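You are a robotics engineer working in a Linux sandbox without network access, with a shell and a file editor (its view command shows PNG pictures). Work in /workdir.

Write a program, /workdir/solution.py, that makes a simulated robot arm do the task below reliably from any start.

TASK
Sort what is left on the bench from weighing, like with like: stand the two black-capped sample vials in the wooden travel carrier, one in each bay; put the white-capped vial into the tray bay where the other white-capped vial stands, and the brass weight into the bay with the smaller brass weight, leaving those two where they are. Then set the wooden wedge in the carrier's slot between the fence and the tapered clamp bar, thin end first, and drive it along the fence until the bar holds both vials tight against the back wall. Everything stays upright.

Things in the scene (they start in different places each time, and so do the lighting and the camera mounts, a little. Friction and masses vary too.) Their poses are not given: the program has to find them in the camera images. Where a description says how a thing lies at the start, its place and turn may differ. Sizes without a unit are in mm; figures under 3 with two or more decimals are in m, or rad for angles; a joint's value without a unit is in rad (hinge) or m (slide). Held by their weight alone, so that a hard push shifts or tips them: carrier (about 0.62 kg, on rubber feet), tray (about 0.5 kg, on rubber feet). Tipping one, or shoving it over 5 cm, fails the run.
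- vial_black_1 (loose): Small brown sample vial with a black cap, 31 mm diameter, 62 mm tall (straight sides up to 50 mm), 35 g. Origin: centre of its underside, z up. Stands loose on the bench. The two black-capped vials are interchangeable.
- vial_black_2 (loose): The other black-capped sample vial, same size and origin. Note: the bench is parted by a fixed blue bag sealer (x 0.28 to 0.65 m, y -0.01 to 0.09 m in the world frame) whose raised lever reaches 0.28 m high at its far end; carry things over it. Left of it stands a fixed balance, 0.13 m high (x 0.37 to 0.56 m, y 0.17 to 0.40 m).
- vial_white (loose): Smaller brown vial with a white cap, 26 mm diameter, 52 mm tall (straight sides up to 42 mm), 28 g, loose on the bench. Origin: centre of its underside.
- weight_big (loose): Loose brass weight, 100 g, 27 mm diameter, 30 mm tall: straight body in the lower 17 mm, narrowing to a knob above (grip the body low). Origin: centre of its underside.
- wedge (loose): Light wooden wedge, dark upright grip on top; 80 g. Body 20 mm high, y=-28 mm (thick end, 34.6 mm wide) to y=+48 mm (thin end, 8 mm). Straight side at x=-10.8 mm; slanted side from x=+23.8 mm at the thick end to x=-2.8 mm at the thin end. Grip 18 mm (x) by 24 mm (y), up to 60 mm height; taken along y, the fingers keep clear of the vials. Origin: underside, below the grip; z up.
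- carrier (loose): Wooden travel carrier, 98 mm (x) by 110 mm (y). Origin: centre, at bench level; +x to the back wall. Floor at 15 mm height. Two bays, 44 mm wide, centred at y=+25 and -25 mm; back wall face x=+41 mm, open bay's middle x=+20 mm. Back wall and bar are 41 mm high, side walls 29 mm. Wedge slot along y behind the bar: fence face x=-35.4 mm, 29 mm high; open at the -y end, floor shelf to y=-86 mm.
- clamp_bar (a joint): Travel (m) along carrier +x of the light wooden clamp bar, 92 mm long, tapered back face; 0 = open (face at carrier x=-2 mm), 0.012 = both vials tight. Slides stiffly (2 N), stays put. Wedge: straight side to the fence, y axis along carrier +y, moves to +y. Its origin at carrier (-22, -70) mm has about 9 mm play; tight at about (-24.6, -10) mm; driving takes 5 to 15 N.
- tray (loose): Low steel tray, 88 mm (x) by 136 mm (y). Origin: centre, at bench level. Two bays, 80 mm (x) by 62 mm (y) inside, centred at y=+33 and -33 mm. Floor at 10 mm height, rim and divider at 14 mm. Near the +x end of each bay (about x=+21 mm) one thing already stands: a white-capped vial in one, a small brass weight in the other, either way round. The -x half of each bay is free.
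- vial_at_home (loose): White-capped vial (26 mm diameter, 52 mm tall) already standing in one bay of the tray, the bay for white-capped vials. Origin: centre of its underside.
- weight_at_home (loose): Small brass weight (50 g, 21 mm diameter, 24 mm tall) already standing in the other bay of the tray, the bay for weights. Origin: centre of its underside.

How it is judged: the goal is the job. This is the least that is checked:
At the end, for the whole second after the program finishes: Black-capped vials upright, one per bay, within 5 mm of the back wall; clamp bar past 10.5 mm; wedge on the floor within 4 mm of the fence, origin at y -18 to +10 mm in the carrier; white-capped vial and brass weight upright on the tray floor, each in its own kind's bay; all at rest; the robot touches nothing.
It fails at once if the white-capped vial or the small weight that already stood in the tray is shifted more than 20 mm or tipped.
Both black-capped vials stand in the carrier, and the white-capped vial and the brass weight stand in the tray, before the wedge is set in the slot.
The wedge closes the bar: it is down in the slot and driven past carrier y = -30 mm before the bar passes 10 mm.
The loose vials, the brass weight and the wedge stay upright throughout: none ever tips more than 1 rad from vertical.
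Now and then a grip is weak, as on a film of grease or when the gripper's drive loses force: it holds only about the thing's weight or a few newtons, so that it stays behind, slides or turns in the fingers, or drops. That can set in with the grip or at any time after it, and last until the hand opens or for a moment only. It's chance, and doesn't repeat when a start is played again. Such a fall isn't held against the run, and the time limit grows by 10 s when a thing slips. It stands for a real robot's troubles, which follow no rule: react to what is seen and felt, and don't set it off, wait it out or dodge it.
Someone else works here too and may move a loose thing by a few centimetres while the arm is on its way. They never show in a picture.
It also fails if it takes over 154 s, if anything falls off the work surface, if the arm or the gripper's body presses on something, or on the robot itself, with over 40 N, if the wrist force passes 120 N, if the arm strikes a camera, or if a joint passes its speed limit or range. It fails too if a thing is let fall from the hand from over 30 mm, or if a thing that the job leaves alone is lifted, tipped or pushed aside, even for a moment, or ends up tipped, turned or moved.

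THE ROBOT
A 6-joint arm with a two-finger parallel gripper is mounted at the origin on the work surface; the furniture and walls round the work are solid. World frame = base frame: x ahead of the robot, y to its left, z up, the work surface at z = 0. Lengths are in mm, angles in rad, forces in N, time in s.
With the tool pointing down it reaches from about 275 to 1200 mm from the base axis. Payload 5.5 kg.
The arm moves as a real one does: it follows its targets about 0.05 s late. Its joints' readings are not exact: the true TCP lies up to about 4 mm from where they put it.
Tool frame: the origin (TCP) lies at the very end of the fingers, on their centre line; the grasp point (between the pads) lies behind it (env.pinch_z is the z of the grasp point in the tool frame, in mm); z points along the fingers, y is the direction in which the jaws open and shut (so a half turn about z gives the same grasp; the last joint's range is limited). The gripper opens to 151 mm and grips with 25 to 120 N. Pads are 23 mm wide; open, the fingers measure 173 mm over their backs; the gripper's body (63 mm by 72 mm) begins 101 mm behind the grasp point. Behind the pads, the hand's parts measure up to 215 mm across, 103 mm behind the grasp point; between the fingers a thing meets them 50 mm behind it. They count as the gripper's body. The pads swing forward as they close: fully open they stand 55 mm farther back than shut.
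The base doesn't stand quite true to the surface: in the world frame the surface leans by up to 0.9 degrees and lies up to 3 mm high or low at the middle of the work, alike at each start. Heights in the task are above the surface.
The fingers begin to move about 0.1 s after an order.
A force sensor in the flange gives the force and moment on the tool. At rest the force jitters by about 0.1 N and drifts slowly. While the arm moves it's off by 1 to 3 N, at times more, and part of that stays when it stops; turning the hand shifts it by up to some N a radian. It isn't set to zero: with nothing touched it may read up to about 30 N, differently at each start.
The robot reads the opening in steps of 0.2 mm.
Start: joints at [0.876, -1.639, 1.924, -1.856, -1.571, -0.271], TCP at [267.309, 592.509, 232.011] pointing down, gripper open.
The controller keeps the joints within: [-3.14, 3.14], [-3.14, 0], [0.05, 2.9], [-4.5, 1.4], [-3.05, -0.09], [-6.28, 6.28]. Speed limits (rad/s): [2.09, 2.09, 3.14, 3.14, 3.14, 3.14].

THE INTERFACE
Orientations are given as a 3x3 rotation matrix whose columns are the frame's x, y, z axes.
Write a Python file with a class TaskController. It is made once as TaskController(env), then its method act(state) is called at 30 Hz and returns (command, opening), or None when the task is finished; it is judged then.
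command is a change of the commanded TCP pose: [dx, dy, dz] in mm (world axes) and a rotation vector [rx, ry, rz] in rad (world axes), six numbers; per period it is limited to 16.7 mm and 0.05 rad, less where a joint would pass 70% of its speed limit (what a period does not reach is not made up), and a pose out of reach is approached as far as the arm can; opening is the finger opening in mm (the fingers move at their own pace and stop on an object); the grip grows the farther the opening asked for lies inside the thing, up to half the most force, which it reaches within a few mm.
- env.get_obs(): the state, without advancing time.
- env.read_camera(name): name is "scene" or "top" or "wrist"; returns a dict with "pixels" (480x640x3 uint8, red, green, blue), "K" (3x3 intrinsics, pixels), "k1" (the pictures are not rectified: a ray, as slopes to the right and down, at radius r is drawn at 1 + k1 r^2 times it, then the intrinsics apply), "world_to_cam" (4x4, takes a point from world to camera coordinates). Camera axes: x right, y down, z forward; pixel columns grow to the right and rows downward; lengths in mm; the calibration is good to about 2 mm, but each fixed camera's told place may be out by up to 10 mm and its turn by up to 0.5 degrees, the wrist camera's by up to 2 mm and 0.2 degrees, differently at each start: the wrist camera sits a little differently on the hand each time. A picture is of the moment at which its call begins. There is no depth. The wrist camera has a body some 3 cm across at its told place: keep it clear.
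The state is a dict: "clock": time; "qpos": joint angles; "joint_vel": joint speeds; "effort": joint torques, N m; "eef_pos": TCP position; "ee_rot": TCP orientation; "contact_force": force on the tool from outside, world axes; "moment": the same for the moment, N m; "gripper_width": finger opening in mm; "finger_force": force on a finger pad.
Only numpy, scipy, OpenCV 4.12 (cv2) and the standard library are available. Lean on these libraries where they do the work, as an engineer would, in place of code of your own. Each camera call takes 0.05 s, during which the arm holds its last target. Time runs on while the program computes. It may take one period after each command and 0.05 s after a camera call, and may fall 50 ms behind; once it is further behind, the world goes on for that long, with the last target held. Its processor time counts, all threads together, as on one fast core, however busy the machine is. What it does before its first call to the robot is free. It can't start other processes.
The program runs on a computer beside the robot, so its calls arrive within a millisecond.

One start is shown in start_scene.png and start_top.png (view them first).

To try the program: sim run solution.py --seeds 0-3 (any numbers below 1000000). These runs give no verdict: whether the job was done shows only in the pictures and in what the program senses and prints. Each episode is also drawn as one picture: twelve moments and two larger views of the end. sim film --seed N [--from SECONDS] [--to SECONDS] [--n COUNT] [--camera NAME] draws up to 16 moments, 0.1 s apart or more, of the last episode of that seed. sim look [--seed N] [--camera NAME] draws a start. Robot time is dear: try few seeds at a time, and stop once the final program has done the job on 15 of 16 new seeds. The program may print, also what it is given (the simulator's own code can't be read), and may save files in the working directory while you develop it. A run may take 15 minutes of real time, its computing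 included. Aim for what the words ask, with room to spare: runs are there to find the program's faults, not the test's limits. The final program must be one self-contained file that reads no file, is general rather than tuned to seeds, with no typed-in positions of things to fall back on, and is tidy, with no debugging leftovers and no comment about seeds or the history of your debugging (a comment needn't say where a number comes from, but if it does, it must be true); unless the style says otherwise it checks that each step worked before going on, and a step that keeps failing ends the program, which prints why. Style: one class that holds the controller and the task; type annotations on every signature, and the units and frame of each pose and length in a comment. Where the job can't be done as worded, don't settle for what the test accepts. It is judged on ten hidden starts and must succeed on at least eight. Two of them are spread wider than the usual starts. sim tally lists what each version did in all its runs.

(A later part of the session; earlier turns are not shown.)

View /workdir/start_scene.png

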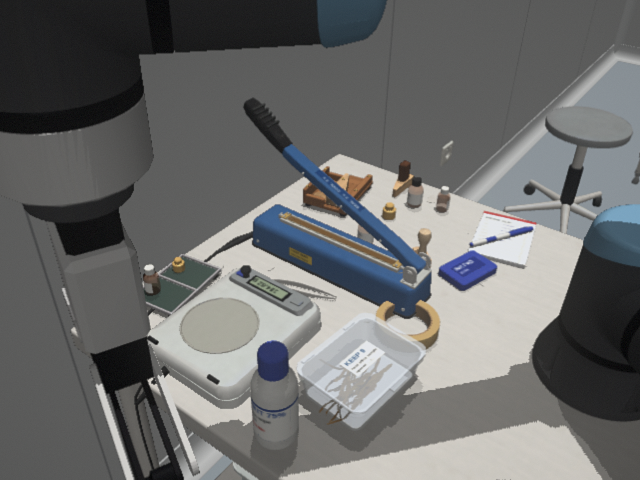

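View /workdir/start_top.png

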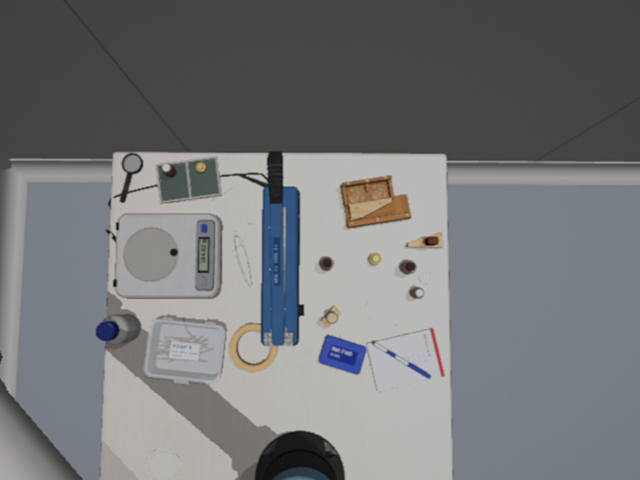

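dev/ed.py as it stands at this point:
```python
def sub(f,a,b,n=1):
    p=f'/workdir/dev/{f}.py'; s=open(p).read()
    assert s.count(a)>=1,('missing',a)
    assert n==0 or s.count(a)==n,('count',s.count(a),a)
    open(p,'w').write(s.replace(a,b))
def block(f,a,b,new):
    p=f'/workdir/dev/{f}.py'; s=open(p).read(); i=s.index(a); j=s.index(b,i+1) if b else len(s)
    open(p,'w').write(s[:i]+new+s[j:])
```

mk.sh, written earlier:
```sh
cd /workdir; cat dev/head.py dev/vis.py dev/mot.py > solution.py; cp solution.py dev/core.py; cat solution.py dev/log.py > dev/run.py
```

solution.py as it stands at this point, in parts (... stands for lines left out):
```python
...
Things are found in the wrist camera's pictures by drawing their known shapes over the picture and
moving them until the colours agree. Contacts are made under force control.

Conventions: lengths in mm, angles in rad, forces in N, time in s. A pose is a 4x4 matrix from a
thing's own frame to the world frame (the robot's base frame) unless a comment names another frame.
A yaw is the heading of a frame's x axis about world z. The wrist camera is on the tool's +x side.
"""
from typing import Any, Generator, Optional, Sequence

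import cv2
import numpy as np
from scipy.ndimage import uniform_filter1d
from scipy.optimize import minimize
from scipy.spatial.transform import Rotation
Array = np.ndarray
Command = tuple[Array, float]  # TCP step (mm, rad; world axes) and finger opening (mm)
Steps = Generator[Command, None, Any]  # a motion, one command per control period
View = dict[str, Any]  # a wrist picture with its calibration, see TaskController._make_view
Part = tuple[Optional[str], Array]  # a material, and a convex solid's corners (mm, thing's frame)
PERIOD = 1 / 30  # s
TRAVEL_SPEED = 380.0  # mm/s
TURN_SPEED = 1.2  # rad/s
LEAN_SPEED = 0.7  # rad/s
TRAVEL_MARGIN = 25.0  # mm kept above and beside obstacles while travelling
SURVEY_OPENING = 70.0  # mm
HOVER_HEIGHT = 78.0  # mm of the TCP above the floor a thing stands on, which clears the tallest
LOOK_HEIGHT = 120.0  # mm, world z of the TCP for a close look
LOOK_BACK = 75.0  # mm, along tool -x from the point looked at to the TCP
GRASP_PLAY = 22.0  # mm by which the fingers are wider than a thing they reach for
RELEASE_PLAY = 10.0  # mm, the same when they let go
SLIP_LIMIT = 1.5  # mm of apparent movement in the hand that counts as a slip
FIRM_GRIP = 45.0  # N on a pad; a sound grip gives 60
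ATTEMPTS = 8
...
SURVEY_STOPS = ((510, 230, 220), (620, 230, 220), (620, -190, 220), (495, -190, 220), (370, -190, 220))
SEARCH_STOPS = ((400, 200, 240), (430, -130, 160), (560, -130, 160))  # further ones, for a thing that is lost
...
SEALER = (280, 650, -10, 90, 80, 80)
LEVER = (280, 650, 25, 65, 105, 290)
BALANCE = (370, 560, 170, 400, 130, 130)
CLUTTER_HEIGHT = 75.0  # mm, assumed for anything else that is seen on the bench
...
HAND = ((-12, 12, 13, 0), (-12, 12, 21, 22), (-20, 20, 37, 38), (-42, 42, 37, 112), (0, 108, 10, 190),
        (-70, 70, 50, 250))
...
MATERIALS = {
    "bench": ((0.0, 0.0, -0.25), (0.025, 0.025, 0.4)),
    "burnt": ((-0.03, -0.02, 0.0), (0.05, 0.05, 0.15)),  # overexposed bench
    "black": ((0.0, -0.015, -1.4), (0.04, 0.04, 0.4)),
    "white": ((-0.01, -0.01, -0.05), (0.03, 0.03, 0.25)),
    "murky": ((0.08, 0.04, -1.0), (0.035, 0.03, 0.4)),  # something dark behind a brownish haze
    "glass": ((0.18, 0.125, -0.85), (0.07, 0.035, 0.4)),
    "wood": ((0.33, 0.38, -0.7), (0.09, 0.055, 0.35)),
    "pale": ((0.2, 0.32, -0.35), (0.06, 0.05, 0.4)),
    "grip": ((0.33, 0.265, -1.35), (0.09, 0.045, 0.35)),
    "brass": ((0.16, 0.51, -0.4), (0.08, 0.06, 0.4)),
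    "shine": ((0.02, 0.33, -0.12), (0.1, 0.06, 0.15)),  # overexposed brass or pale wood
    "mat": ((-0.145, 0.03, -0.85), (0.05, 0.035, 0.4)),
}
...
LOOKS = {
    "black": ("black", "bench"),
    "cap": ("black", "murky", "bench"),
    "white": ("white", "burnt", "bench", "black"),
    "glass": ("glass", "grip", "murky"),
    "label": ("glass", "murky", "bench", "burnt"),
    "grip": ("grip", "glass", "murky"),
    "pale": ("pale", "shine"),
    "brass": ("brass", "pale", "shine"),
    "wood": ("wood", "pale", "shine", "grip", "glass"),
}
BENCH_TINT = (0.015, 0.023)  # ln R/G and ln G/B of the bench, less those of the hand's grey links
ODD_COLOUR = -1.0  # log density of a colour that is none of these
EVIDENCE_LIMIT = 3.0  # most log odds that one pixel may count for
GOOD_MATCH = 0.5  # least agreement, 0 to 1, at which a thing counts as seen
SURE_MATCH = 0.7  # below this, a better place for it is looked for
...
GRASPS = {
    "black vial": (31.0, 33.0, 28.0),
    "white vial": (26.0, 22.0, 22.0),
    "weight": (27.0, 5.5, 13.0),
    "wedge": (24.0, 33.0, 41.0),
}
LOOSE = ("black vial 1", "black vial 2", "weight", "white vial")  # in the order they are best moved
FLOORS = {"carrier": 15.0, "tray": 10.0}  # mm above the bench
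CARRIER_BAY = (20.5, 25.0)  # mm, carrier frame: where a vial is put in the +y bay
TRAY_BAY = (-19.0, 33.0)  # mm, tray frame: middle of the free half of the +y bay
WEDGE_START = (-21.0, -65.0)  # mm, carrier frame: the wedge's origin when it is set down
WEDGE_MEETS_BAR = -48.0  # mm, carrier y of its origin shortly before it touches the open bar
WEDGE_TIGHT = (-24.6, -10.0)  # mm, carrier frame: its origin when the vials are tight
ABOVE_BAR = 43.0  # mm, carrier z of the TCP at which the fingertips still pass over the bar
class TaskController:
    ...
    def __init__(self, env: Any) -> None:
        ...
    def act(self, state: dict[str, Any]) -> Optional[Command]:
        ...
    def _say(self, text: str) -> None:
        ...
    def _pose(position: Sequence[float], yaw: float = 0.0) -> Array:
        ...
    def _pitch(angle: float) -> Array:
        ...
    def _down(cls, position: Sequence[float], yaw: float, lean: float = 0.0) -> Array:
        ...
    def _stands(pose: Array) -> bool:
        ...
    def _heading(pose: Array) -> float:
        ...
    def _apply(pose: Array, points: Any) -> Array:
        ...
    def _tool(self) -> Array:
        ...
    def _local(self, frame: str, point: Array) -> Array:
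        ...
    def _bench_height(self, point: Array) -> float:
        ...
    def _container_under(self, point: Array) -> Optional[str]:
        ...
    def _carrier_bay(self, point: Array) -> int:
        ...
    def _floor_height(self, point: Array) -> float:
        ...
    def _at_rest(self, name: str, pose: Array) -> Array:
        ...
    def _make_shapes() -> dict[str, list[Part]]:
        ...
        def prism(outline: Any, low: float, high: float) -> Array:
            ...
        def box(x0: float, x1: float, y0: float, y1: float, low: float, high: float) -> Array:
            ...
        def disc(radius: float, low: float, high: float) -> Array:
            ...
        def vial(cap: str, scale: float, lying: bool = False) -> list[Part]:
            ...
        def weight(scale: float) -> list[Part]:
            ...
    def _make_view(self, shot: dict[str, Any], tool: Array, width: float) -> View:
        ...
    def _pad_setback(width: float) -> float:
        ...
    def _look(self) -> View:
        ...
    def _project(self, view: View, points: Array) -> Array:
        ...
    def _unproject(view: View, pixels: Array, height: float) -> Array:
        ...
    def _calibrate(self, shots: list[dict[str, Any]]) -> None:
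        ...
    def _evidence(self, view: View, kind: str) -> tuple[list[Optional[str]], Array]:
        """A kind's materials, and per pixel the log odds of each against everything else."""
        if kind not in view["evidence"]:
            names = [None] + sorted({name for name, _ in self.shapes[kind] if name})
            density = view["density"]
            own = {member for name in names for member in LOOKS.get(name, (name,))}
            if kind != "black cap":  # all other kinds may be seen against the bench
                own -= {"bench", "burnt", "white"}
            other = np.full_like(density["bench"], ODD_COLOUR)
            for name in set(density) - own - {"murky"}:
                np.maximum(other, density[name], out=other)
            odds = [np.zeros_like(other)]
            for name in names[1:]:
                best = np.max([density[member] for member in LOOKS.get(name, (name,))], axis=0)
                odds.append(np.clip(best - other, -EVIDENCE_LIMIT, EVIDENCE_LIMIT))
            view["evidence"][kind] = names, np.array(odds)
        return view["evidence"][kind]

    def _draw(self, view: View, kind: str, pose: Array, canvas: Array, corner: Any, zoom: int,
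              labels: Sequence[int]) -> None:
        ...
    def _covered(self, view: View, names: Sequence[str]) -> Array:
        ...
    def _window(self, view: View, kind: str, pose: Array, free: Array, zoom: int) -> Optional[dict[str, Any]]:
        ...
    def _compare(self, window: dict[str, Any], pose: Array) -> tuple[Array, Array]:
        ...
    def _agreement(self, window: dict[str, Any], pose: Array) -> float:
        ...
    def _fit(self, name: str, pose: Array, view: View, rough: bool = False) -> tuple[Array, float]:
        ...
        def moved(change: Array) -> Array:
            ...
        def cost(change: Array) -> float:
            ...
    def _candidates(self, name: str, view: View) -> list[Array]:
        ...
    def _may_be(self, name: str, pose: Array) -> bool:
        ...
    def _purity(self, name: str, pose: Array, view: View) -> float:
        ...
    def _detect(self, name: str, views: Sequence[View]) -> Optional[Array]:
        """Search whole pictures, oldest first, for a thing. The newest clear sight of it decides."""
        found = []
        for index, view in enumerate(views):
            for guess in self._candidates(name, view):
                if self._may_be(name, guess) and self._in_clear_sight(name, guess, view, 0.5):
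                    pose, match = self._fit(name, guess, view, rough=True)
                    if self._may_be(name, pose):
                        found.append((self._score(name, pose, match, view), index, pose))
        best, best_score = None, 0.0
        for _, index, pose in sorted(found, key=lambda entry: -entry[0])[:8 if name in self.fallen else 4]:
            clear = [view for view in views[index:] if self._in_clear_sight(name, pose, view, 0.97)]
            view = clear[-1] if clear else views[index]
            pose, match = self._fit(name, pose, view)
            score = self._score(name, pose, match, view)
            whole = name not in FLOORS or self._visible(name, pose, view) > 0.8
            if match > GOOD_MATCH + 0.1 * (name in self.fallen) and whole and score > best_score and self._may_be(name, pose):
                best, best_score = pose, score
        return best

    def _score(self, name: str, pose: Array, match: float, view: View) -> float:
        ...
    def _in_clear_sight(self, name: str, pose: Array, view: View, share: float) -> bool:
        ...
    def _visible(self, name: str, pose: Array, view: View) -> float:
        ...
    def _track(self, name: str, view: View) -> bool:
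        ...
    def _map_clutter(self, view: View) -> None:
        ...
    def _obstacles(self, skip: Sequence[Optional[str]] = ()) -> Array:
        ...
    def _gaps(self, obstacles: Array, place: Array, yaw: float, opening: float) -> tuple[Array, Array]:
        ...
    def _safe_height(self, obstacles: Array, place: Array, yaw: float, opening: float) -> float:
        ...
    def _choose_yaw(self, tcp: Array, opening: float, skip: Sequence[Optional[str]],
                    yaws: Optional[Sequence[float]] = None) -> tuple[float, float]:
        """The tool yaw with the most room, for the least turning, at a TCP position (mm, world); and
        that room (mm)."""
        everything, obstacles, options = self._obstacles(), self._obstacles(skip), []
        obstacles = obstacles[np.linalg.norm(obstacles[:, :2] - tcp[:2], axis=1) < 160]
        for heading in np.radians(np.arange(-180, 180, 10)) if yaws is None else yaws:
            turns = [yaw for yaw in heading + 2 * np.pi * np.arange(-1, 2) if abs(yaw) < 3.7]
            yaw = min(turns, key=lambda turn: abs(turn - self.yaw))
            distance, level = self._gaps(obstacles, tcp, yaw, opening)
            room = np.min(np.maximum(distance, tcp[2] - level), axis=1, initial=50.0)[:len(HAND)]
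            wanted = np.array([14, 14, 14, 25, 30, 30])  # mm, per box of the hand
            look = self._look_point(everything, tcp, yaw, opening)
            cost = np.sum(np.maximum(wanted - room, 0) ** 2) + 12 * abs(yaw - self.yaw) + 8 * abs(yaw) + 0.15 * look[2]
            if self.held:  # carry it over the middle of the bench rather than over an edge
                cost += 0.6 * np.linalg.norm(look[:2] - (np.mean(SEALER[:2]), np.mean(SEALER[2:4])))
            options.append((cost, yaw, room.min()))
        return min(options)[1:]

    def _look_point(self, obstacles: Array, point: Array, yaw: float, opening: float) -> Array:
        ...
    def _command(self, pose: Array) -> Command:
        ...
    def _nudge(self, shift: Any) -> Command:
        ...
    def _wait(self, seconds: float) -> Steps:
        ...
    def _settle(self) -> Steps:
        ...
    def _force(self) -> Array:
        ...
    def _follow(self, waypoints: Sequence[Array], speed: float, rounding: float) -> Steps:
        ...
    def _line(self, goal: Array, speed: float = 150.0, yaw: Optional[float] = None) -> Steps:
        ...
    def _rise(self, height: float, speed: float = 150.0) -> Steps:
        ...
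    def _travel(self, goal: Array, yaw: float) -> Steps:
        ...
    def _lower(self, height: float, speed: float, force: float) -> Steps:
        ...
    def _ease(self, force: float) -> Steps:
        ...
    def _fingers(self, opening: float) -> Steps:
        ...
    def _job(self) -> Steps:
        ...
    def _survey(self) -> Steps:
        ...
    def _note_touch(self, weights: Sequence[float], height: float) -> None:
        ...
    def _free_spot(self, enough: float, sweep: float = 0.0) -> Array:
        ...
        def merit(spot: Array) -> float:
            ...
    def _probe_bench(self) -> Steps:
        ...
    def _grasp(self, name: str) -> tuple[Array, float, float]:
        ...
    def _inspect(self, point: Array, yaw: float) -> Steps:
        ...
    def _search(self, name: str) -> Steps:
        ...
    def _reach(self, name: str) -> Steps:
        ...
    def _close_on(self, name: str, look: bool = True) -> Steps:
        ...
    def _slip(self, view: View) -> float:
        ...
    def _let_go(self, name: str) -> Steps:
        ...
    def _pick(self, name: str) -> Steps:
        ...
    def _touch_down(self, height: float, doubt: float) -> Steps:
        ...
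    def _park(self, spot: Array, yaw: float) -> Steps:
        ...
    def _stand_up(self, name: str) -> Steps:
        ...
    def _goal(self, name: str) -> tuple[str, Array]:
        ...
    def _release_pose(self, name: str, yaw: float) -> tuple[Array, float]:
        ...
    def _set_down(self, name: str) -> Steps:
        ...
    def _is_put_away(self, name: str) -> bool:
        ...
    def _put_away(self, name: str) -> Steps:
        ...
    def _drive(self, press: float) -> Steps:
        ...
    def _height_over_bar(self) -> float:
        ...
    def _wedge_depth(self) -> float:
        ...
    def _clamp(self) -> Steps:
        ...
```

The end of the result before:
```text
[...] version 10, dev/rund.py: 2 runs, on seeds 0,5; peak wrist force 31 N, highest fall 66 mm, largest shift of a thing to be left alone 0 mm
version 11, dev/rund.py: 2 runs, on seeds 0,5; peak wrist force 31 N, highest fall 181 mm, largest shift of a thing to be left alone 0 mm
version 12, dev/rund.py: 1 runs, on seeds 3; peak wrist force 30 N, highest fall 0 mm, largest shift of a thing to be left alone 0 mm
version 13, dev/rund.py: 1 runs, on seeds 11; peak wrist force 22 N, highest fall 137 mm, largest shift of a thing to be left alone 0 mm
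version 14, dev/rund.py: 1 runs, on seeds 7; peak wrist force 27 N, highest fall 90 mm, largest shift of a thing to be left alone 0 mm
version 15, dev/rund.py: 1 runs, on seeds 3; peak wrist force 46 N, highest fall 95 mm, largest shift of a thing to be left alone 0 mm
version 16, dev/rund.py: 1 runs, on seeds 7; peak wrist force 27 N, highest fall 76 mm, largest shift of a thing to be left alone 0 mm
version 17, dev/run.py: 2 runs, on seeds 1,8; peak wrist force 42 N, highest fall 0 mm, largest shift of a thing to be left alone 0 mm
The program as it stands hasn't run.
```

```bash
cd /workdir && sed -n '/def _goal/,$p' solution.py
```

```text
    def _goal(self, name: str) -> tuple[str, Array]:
        """The container a thing belongs in, and its pose there."""
        if name == "wedge":
            container, place = "carrier", WEDGE_START
        elif self.kinds[name] == "black vial":
            other = next(thing for thing in LOOSE if thing != name and self.kinds[thing] == "black vial")
            side = -self._carrier_bay(self.poses[other][:3, 3])
            if not side and name != self.held:
                side = self._carrier_bay(self.poses[name][:3, 3])
            container, place = "carrier", (CARRIER_BAY[0], (side or 1) * CARRIER_BAY[1])
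        else:
            home = self.poses["home weight" if name == "weight" else "home vial"]
            container, place = "tray", np.multiply(TRAY_BAY, (1, np.sign(self._local("tray", home[:3, 3])[1])))
        return container, self.poses[container] @ self._pose((*place, FLOORS[container]))

    def _release_pose(self, name: str, yaw: float) -> tuple[Array, float]:
        """TCP position (mm, world) and yaw, near the given one, that put the held thing at its goal."""
        goal = self._goal(name)[1]
        if name == "wedge":
            yaw += (self._heading(goal) - yaw + np.pi / 2) % np.pi - np.pi / 2
        return goal[:3, 3] - self._apply(self._down((0, 0, 0), yaw), self.in_hand[:3, 3]), yaw

    def _set_down(self, name: str) -> Steps:
        """Carry the held thing to its goal and lower it until it stands there. True if it does."""
        container, goal = self._goal(name)
        size, height, _ = GRASPS[self.kinds[name]]
        yaws = None
        if name == "wedge":
            yaws = [self._heading(goal) + (0 if self.in_hand[0, 0] > 0 else np.pi)]
        yaw, _ = self._choose_yaw(goal[:3, 3] + (0, 0, height), size + RELEASE_PLAY, [container], yaws)
        doubted = None  # where the container was when it last seemed to have moved
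        for _ in range(ATTEMPTS):
            seen = yield from self._inspect(self.poses[container][:3, 3], yaw)
            if not self.held:
                return False
            if container not in seen:
                yield from self._search(container)
                continue
            tcp, yaw = self._release_pose(name, yaw)
            above = tcp[2] + 40.0
            yield from self._travel(np.r_[tcp[:2], above], yaw)
            view, place = self._look(), self.poses[container][:3, 3]
            slip = self._slip(view)
            if not self.held:
                return False
            glimpse = self._fit(container, self.poses[container], view)[0][:3, 3]
            if np.linalg.norm(glimpse - place) > 5 and (doubted is None or np.linalg.norm(place - doubted) > 2):
                self._say(f"the {container} seems to have moved")
                doubted = place.copy()
                continue
            # How far off (mm) the floor may be. The bench's lean is not known until it has been felt
            # in a few places, and a thing that slides down shifts its image by a quarter as much.
            carried = tcp[:2] - self.taken_at[:2]
            doubt = 7.0 + (0.012 * np.linalg.norm(carried) if len(self.touches) < 3 else 2.0) + min(4 * slip, 13.0)
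            gap = yield from self._touch_down(tcp[2], doubt if self.grip_held_firm else max(doubt, 22.0))
            if gap < doubt:
                if self.held and self.grip_held_firm and slip < SLIP_LIMIT and gap > -8.0:
                    self._note_touch(np.r_[carried, 0.0], carried @ self.bench[:2] + gap)
                return bool(self.held)
            self._say(f"the {name} met something above its place and is put aside for a fresh grip")
            yield from self._rise(above)
            if self.held:
                spot = self._free_spot(70.0)
                yield from self._park(spot, self._choose_yaw(np.r_[spot, height], size + RELEASE_PLAY, [])[0])
            return False
        raise RuntimeError(f"the {container} is not seen to stay in one place")

    def _is_put_away(self, name: str) -> bool:
        """Whether a thing, as last seen, stands in its bay."""
        container, goal = self._goal(name)
        miss = self._apply(np.linalg.inv(goal), self.poses[name][:3, 3])[:2]  # mm, container's axes
        return bool(self._stands(self.poses[name])
                    and np.all(np.abs(miss) < (8.0 if container == "carrier" else (10.0, 16.0))))

    def _put_away(self, name: str) -> Steps:
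        """One try at moving a thing to its bay, ending with a look at where it is."""
        if (yield from self._pick(name)):
            yield from self._set_down(name)
            yield from self._let_go(name)
            if name in self.fallen or name not in (yield from self._inspect(self.poses[name][:3, 3], self.yaw)):
                yield from self._search(name)
            if self._is_put_away(name):
                self.fallen.pop(name, None)
                self._say(f"the {name} stands in its bay")

    def _drive(self, press: float) -> Steps:
        """Slide the held wedge along the fence until it is tight, giving way sideways. Pressing it
        down (N) helps the carrier's feet to hold."""
        axes = self.poses["carrier"][:3, :3]
        for _ in range(round(8 / PERIOD)):
            x, y, _ = self._local("carrier", self.poses["wedge"][:3, 3])  # mm
            side, ahead, up = axes.T @ self._force()
            grip_gives = not self.held or self.state["gripper_width"] > self.grip_width + 6
            if y > WEDGE_TIGHT[1] + 2 or -ahead > 30 or grip_gives:  # 2 mm over, so that it is truly tight
                break
            if y < WEDGE_MEETS_BAR:
                load = 3.0  # N: little, since the shelf overhangs the feet
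                sideways = np.clip(0.3 * (WEDGE_TIGHT[0] + 1 - x), -0.15, 0.15)
            else:
                load = press
                sideways = np.clip(0.015 * (side - 1), -0.2 * (x > WEDGE_TIGHT[0] - 3), 0.2)
            downward = np.clip(0.015 * (load - up), -0.2, 0.2 * (self._height_over_bar() > 0))
            yield self._nudge(axes @ (sideways, (25.0 if y < WEDGE_TIGHT[1] - 10 else 12.0) * PERIOD, -downward))
        for _ in range(8):  # take the load off before the fingers open
            yield self._nudge(np.clip(0.015 * self._force(), -0.3, 0.3))

    def _height_over_bar(self) -> float:
        """How much lower (mm) the commanded TCP could be and still pass over the clamp bar."""
        return float(self._local("carrier", self.target[:3, 3])[2] - ABOVE_BAR)

    def _wedge_depth(self) -> float:
        """Carrier y (mm) of the wedge as last seen; minus infinity if it is not in line in the slot."""
        pose = np.linalg.inv(self.poses["carrier"]) @ self.poses["wedge"]
        in_slot = abs(pose[0, 3] - WEDGE_START[0]) < 8 and -85 < pose[1, 3] < 10 and abs(self._heading(pose)) < 0.2
        return float(pose[1, 3]) if in_slot and self._stands(pose) else -np.inf

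    def _clamp(self) -> Steps:
        """Set the wedge in the slot, drive it home and see that it is."""
        press = 15.0  # N
        for _ in range(ATTEMPTS):
            if self._wedge_depth() > -np.inf:
                if not (yield from self._reach("wedge")):
                    continue
                ready = yield from self._close_on("wedge")
            elif (yield from self._pick("wedge")):
                # A grip that has weakened or slid down is renewed before the drive.
                ready = (yield from self._set_down("wedge")) and self.grip_held_firm and self._height_over_bar() > 0.5
            else:
                continue
            if ready:
                yield from self._drive(press)
                press = 22.0
            yield from self._let_go("wedge")
            if not ready:
                if "wedge" in self.fallen:
                    yield from self._search("wedge")
                continue
            seen = yield from self._inspect(self.poses["carrier"][:3, 3], self.yaw)
            if seen >= {"carrier", "wedge"} and self._wedge_depth() > WEDGE_TIGHT[1] - 2.5:
                for name in LOOSE:
                    if not self._is_put_away(name):
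                        raise RuntimeError(f"the wedge is home, but the {name} is out of its place")
                return
            self._say("the wedge is not home yet")
        raise RuntimeError(f"the wedge could not be driven home in {ATTEMPTS} tries")
```

```bash
cd /workdir/dev && python3 - <<'E'
from ed import *
sub('vis','''            if match > GOOD_MATCH + 0.1 * (name in self.fallen) and whole and score > best_score and self._may_be(name, pose):
''','''            needed = GOOD_MATCH + 0.1 * (name in self.fallen)
            if match > needed and whole and score > best_score and self._may_be(name, pose):
''')
sub('vis','sorted(found, key=lambda entry: -entry[0])','sorted(found, key=itemgetter(0), reverse=True)')
sub('head','from typing import','from operator import itemgetter\nfrom typing import')
sub('vis','''            for name in set(density) - own - {"murky"}:
''','''            for name in set(density) - own - {"murky"}:  # anything dark may look murky, so it is no rival
''')
import re
for f in ('vis','mot'):
    s=open(f+'.py').read()
    if 'turns = [yaw for yaw' in s:
        sub(f,'''            turns = [yaw for yaw in heading + 2 * np.pi * np.arange(-1, 2) if abs(yaw) < 3.7]
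            yaw = min(turns, key=lambda turn: abs(turn - self.yaw))
''','''            turns = heading + 2 * np.pi * np.arange(-1, 2)
            turns = turns[np.abs(turns) < 3.7]  # what the last joint allows
            yaw = float(turns[np.argmin(np.abs(turns - self.yaw))])
''')
E
cd .. && sh dev/mk.sh && awk 'length>120' solution.py; grep -n lambda solution.py; time sim run solution.py --seeds 100-103
```

```text
seed 100: ran (84.78 s, 1.57 s of it while the program computed)
  peaks (forces smoothed over 0.04 s; joint_speed as a share of its limit): {'wrist_N': 27.56, 'joint_speed': 0.6}
  printed:
      25.5 s  the black vial 1 stands in its bay
      37.3 s  the black vial 2 stands in its bay
      51.7 s  the weight stands in its bay
      67.0 s  the white vial stands in its bay
      83.4 s  everything is put away and the vials are clamped
seed 101: ran (92.78 s, 1.6 s of it while the program computed)
  peaks (forces smoothed over 0.04 s; joint_speed as a share of its limit): {'wrist_N': 41.52, 'joint_speed': 0.49}
  printed:
      27.8 s  the black vial 1 stands in its bay
      43.1 s  the black vial 2 stands in its bay
      56.2 s  the weight stands in its bay
      68.3 s  the white vial stands in its bay
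      73.7 s  the grip on the wedge is weak
      91.4 s  everything is put away and the vials are clamped
seed 102: ran (90.46 s, 1.68 s of it while the program computed)
  peaks (forces smoothed over 0.04 s; joint_speed as a share of its limit): {'wrist_N': 31.03, 'joint_speed': 0.51}; upsets: ['vial_black_1 was moved 26 mm at 6.4 s']
  printed:
      27.5 s  the black vial 1 stands in its bay
      38.9 s  the black vial 2 stands in its bay
      52.5 s  the weight stands in its bay
      58.8 s  the grip on the white vial is weak
      73.1 s  the white vial stands in its bay
      89.1 s  everything is put away and the vials are clamped
seed 103: ran (98.92 s, 1.55 s of it while the program computed)
  peaks (forces smoothed over 0.04 s; joint_speed as a share of its limit): {'wrist_N': 24.8, 'joint_speed': 0.49}; upsets: ['vial_black_1 was moved 18 mm at 7.5 s']
  printed:
      20.0 s  the grip on the black vial 1 is weak
      26.2 s  the grip on the black vial 1 is weak
      40.8 s  the black vial 1 stands in its bay
      55.9 s  the black vial 2 stands in its bay
      69.9 s  the weight stands in its bay
      81.3 s  the white vial stands in its bay
      97.6 s  everything is put away and the vials are clamped
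seed 100 drawn, picture: /workdir/pics/film_40_100.png
seed 101 drawn, picture: /workdir/pics/film_40_101.png
seed 102 drawn, picture: /workdir/pics/film_40_102.png
seed 103 drawn, picture: /workdir/pics/film_40_103.png
4 run

real	1m49.382s
user	0m0.024s
sys	0m0.007s
```

View /workdir/pics/film_40_100.png

View /workdir/pics/film_40_101.png

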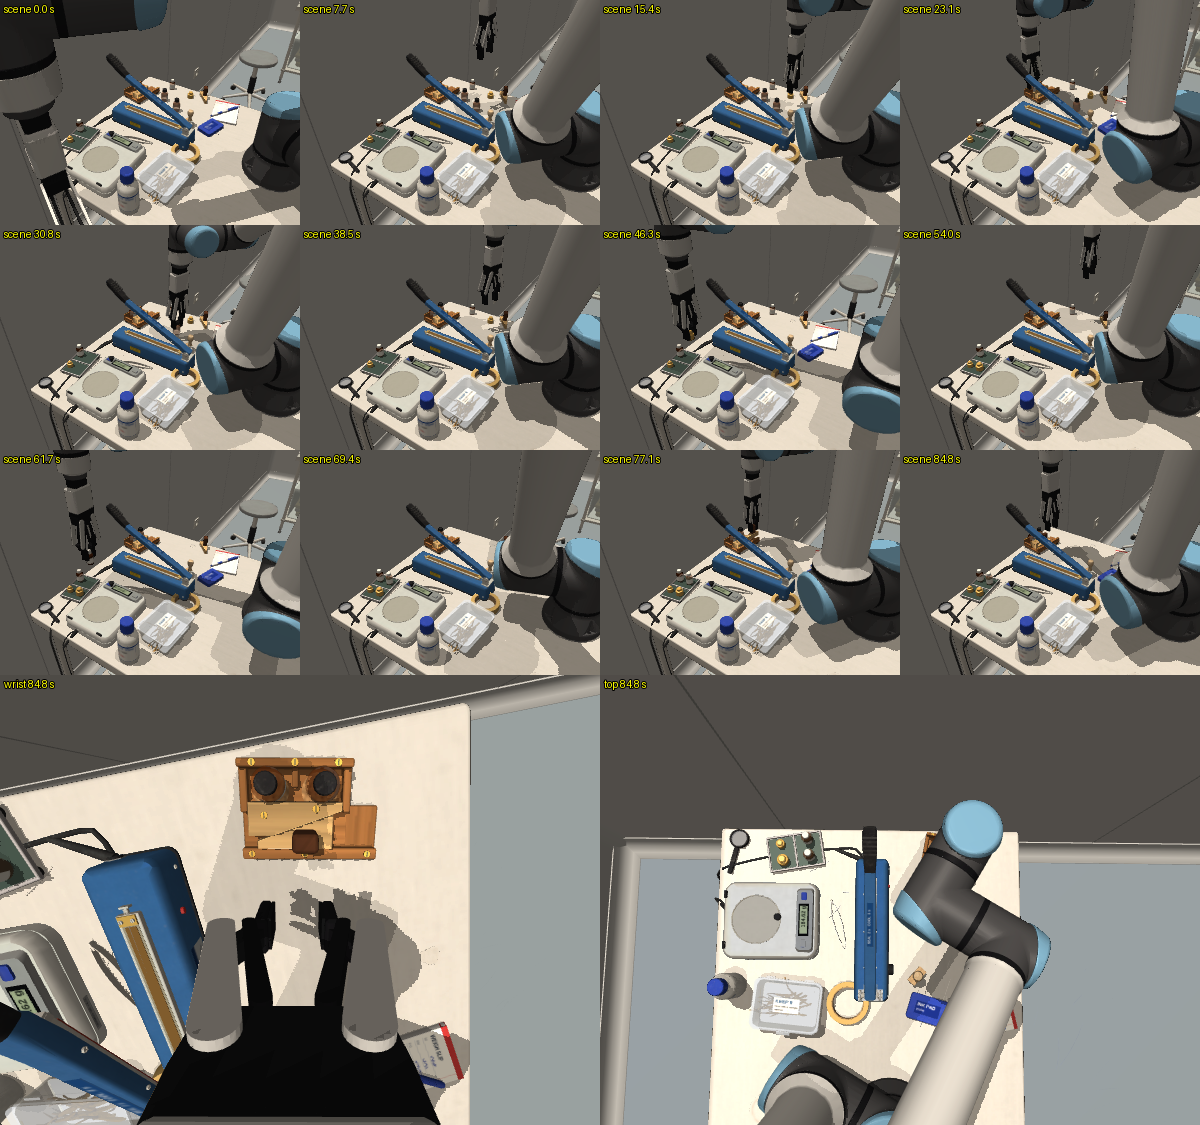

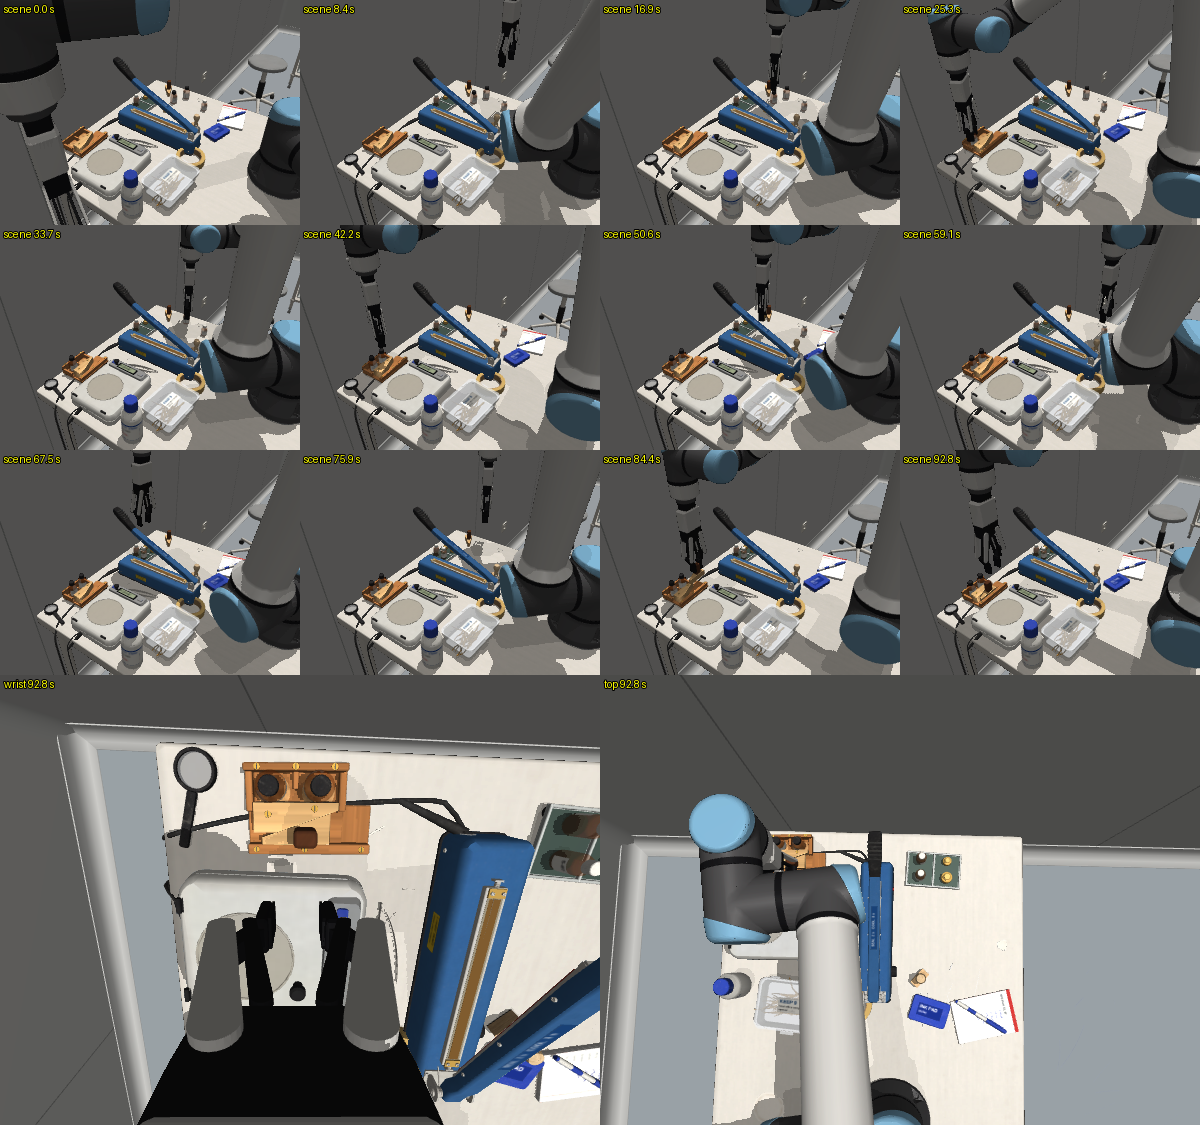

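```bash
cd /workdir && sim run solution.py --seeds 104-109; cat > dev/ends.py <<'E'
import sys,glob,cv2,numpy as np,os
rows=[]
for s in sys.argv[1:]:
    f=max(glob.glob(f'/workdir/pics/film_*_{s}.png'),key=os.path.getmtime); im=cv2.imread(f)[675:]
    r=np.hstack([im[30:260,150:450],im[130:330,690:1050][:, :][np.linspace(0,199,230).astype(int)]])
    cv2.putText(r,s,(4,20),0,0.7,(0,255,255),2); rows.append(r)
if len(rows)%2: rows.append(rows[0]*0)
cv2.imwrite('/workdir/m.png',np.vstack([np.hstack(rows[i:i+2]) for i in range(0,len(rows),2)]))
E
python3 dev/ends.py 102 103 104 105 106 107 108 109
```

```text
seed 104: ran (82.67 s, 1.37 s of it while the program computed)
  peaks (forces smoothed over 0.04 s; joint_speed as a share of its limit): {'wrist_N': 19.33, 'joint_speed': 0.49}
  printed:
      25.6 s  the black vial 1 stands in its bay
      37.1 s  the black vial 2 stands in its bay
      50.9 s  the weight stands in its bay
      65.8 s  the white vial stands in its bay
      81.3 s  everything is put away and the vials are clamped
seed 105: ran (88.98 s, 1.48 s of it while the program computed)
  peaks (forces smoothed over 0.04 s; joint_speed as a share of its limit): {'wrist_N': 33.4, 'joint_speed': 0.57}; upsets: ['vial_black_1 was moved 29 mm at 11.6 s']
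  printed:
      28.5 s  the black vial 1 stands in its bay
      42.1 s  the black vial 2 stands in its bay
      56.7 s  the weight stands in its bay
      71.8 s  the white vial stands in its bay
      87.6 s  everything is put away and the vials are clamped
seed 106: ran (84.91 s, 1.48 s of it while the program computed)
  peaks (forces smoothed over 0.04 s; joint_speed as a share of its limit): {'wrist_N': 31.35, 'joint_speed': 0.43}
  printed:
      28.9 s  the black vial 1 stands in its bay
      44.0 s  the black vial 2 stands in its bay
      56.4 s  the weight stands in its bay
      67.5 s  the white vial stands in its bay
      83.6 s  everything is put away and the vials are clamped
seed 107: ran (85.79 s, 1.52 s of it while the program computed)
  peaks (forces smoothed over 0.04 s; joint_speed as a share of its limit): {'wrist_N': 25.89, 'joint_speed': 0.61}
  printed:
      25.5 s  the black vial 1 stands in its bay
      38.1 s  the black vial 2 stands in its bay
      52.0 s  the weight stands in its bay
      66.8 s  the white vial stands in its bay
      84.4 s  everything is put away and the vials are clamped
seed 108: ran (83.46 s, 1.46 s of it while the program computed)
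  peaks (forces smoothed over 0.04 s; joint_speed as a share of its limit): {'wrist_N': 35.92, 'joint_speed': 0.53}; upsets: ['vial_black_1 was moved 27 mm at 7.4 s']
  printed:
      26.1 s  the black vial 1 stands in its bay
      37.9 s  the black vial 2 stands in its bay
      51.5 s  the weight stands in its bay
      66.3 s  the white vial stands in its bay
      82.1 s  everything is put away and the vials are clamped
seed 109: ran (85.06 s, 1.26 s of it while the program computed)
  peaks (forces smoothed over 0.04 s; joint_speed as a share of its limit): {'wrist_N': 31.58, 'joint_speed': 0.51}
  printed:
      27.0 s  the black vial 1 stands in its bay
      41.9 s  the black vial 2 stands in its bay
      55.6 s  the weight stands in its bay
      67.3 s  the white vial stands in its bay
      83.7 s  everything is put away and the vials are clamped
seed 104 drawn, picture: /workdir/pics/film_46_104.png
seed 105 drawn, picture: /workdir/pics/film_46_105.png
seed 106 drawn, picture: /workdir/pics/film_46_106.png
seed 107 drawn, picture: /workdir/pics/film_46_107.png
seed 108 drawn, picture: /workdir/pics/film_46_108.png
seed 109 drawn, picture: /workdir/pics/film_46_109.png
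6 run
```

View /workdir/m.png

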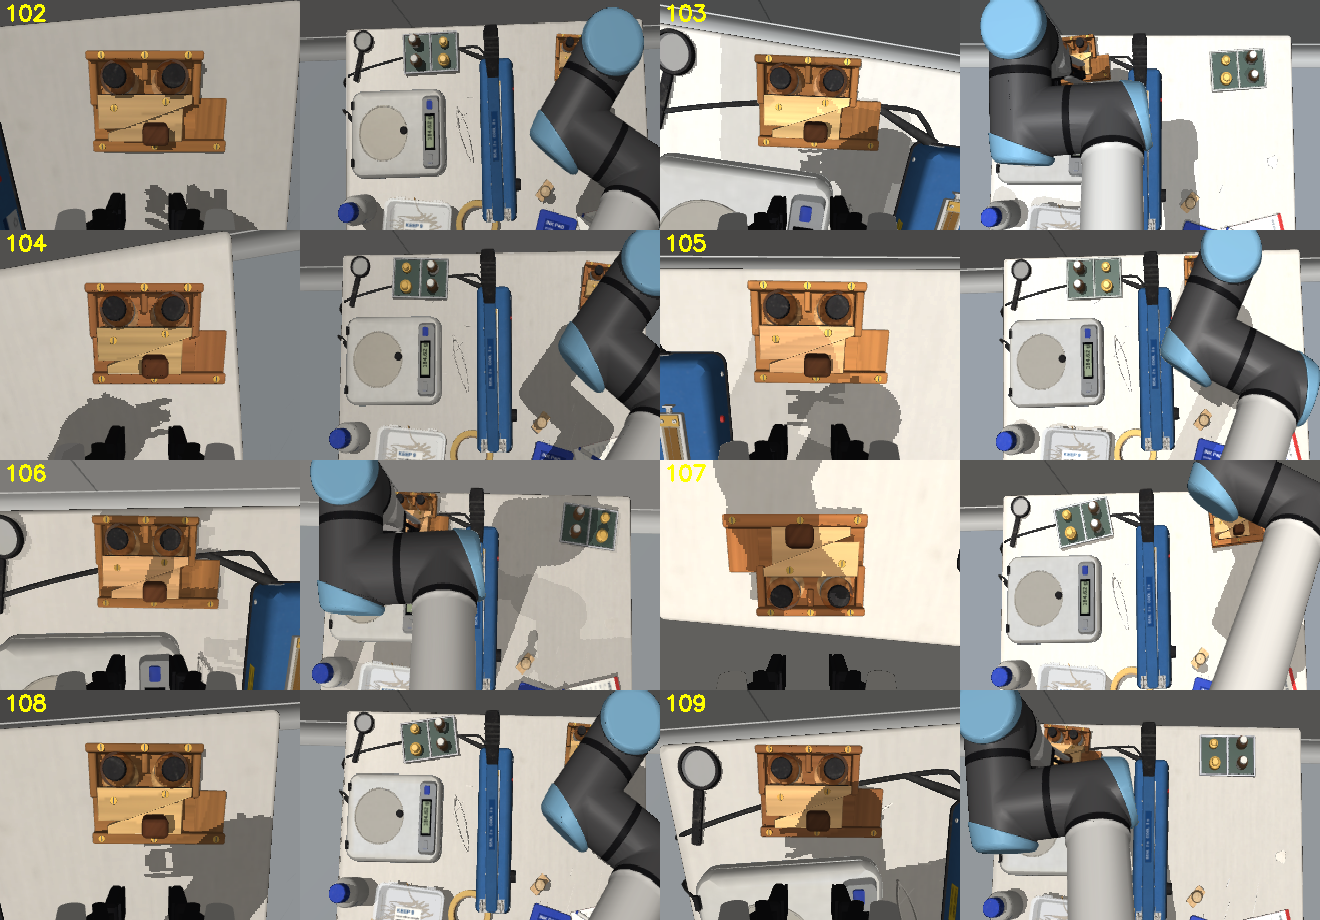

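```bash
cd /workdir && sim run solution.py --seeds 110-115; python3 dev/ends.py 110 111 112 113 114 115; sim tally | tail -3
```

```text
seed 110: ran (98.29 s, 1.74 s of it while the program computed)
  peaks (forces smoothed over 0.04 s; joint_speed as a share of its limit): {'wrist_N': 32.44, 'joint_speed': 0.51}
  printed:
      31.1 s  the black vial 1 stands in its bay
      38.0 s  the grip on the black vial 2 is weak
      52.9 s  the black vial 2 stands in its bay
      67.0 s  the weight stands in its bay
      80.6 s  the white vial stands in its bay
      96.9 s  everything is put away and the vials are clamped
seed 111: ran (86.31 s, 1.57 s of it while the program computed)
  peaks (forces smoothed over 0.04 s; joint_speed as a share of its limit): {'wrist_N': 26.42, 'joint_speed': 0.54}
  printed:
      27.3 s  the black vial 1 stands in its bay
      40.1 s  the black vial 2 stands in its bay
      54.1 s  the weight stands in its bay
      68.5 s  the white vial stands in its bay
      85.0 s  everything is put away and the vials are clamped
seed 112: ran (82.18 s, 1.62 s of it while the program computed)
  peaks (forces smoothed over 0.04 s; joint_speed as a share of its limit): {'wrist_N': 24.25, 'joint_speed': 0.51}
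  printed:
      25.7 s  the black vial 1 stands in its bay
      37.1 s  the black vial 2 stands in its bay
      50.5 s  the weight stands in its bay
      64.8 s  the white vial stands in its bay
      80.8 s  everything is put away and the vials are clamped
seed 113: ran (87.65 s, 1.45 s of it while the program computed)
  peaks (forces smoothed over 0.04 s; joint_speed as a share of its limit): {'wrist_N': 23.67, 'joint_speed': 0.54}
  printed:
      28.5 s  the black vial 1 stands in its bay
      41.2 s  the black vial 2 stands in its bay
      55.7 s  the weight stands in its bay
      70.7 s  the white vial stands in its bay
      86.3 s  everything is put away and the vials are clamped
seed 114: ran (90.42 s, 1.05 s of it while the program computed)
  peaks (forces smoothed over 0.04 s; joint_speed as a share of its limit): {'wrist_N': 26.28, 'joint_speed': 0.45}
  printed:
      27.1 s  the black vial 1 stands in its bay
      41.5 s  the black vial 2 stands in its bay
      55.2 s  the weight stands in its bay
      67.4 s  the white vial stands in its bay
      89.1 s  everything is put away and the vials are clamped
seed 115: ran (87.36 s, 1.46 s of it while the program computed)
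  peaks (forces smoothed over 0.04 s; joint_speed as a share of its limit): {'wrist_N': 25.84, 'joint_speed': 0.49}
  printed:
      27.5 s  the black vial 1 stands in its bay
      43.3 s  the black vial 2 stands in its bay
      56.9 s  the weight stands in its bay
      69.2 s  the white vial stands in its bay
      86.0 s  everything is put away and the vials are clamped
seed 110 drawn, picture: /workdir/pics/film_52_110.png
seed 111 drawn, picture: /workdir/pics/film_52_111.png
seed 112 drawn, picture: /workdir/pics/film_52_112.png
seed 113 drawn, picture: /workdir/pics/film_52_113.png
seed 114 drawn, picture: /workdir/pics/film_52_114.png
seed 115 drawn, picture: /workdir/pics/film_52_115.png
6 run
version 16, dev/rund.py: 1 runs, on seeds 7; peak wrist force 27 N, highest fall 76 mm, largest shift of a thing to be left alone 0 mm
version 17, dev/run.py: 2 runs, on seeds 1,8; peak wrist force 42 N, highest fall 0 mm, largest shift of a thing to be left alone 0 mm
version 18, solution.py as it stands: 16 runs, on seeds 100-115; peak wrist force 42 N, highest fall 0 mm, largest shift of a thing to be left alone 0 mm
```

View /workdir/m.png

```bash
cd /workdir && sim film --seed 114 --from 76 --to 89 --n 16 --camera wrist; sim tally | head -3; grep -n -i -E "seed|debug|open\(|todo" solution.py
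```

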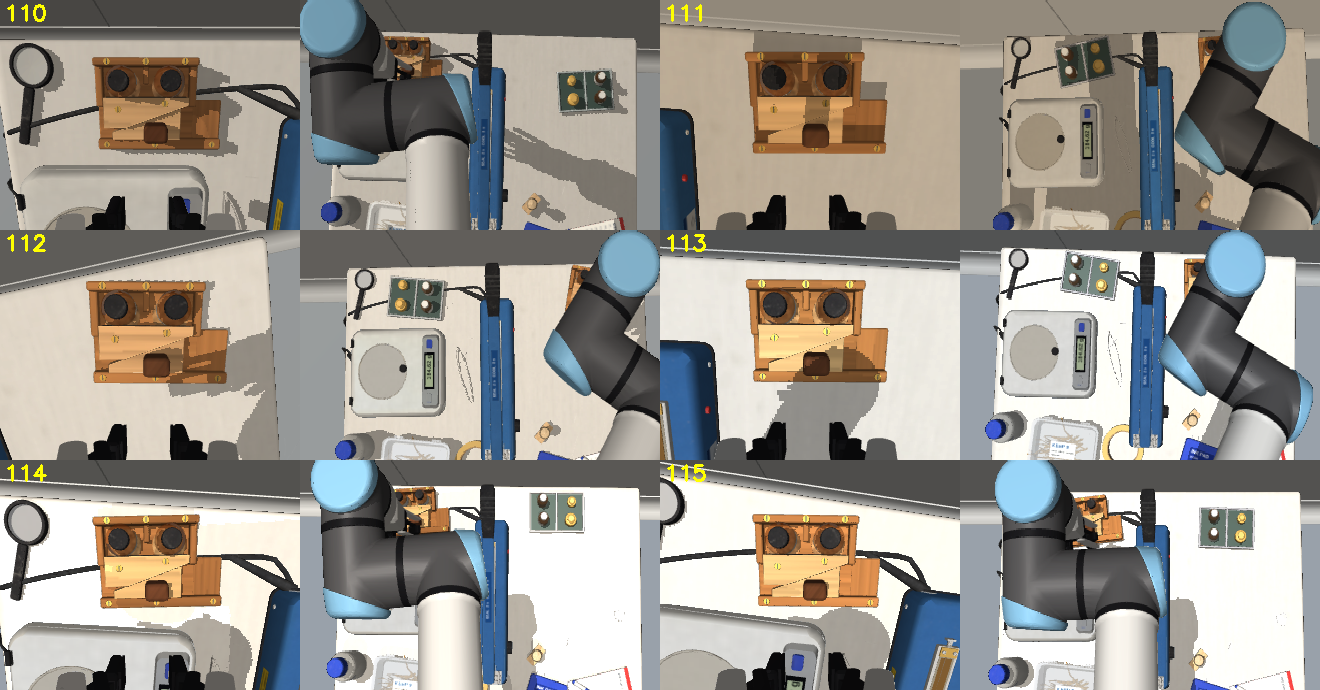

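```text
picture: /workdir/pics/part_2_114.png
versions 1-6: 11 runs
version 7, dev/run.py: 2 runs, on seeds 0-1; peak wrist force 31 N, highest fall 0 mm, largest shift of a thing to be left alone 0 mm
version 8, dev/run.py: 4 runs, on seeds 1-4; peak wrist force 41 N, highest fall 0 mm, largest shift of a thing to be left alone 0 mm
```

View /workdir/pics/part_2_114.png

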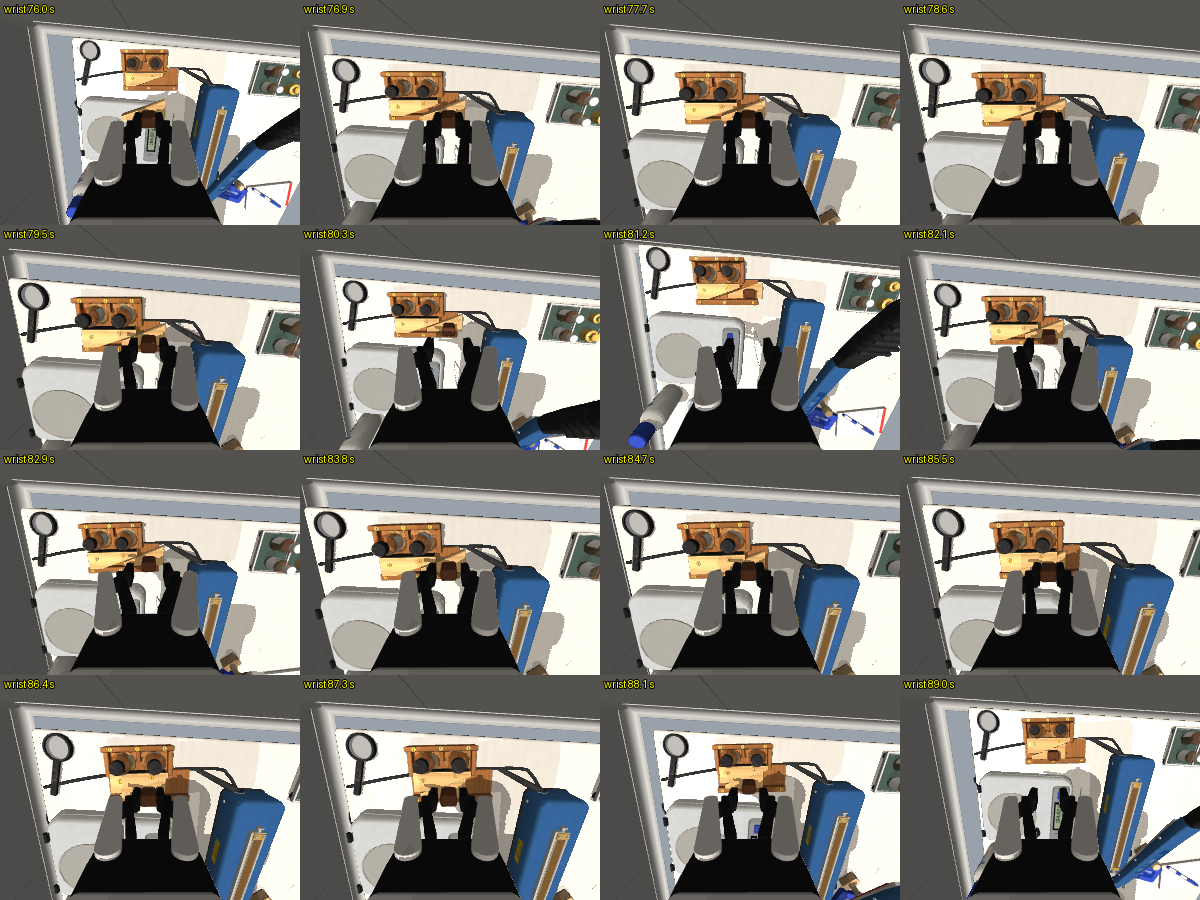

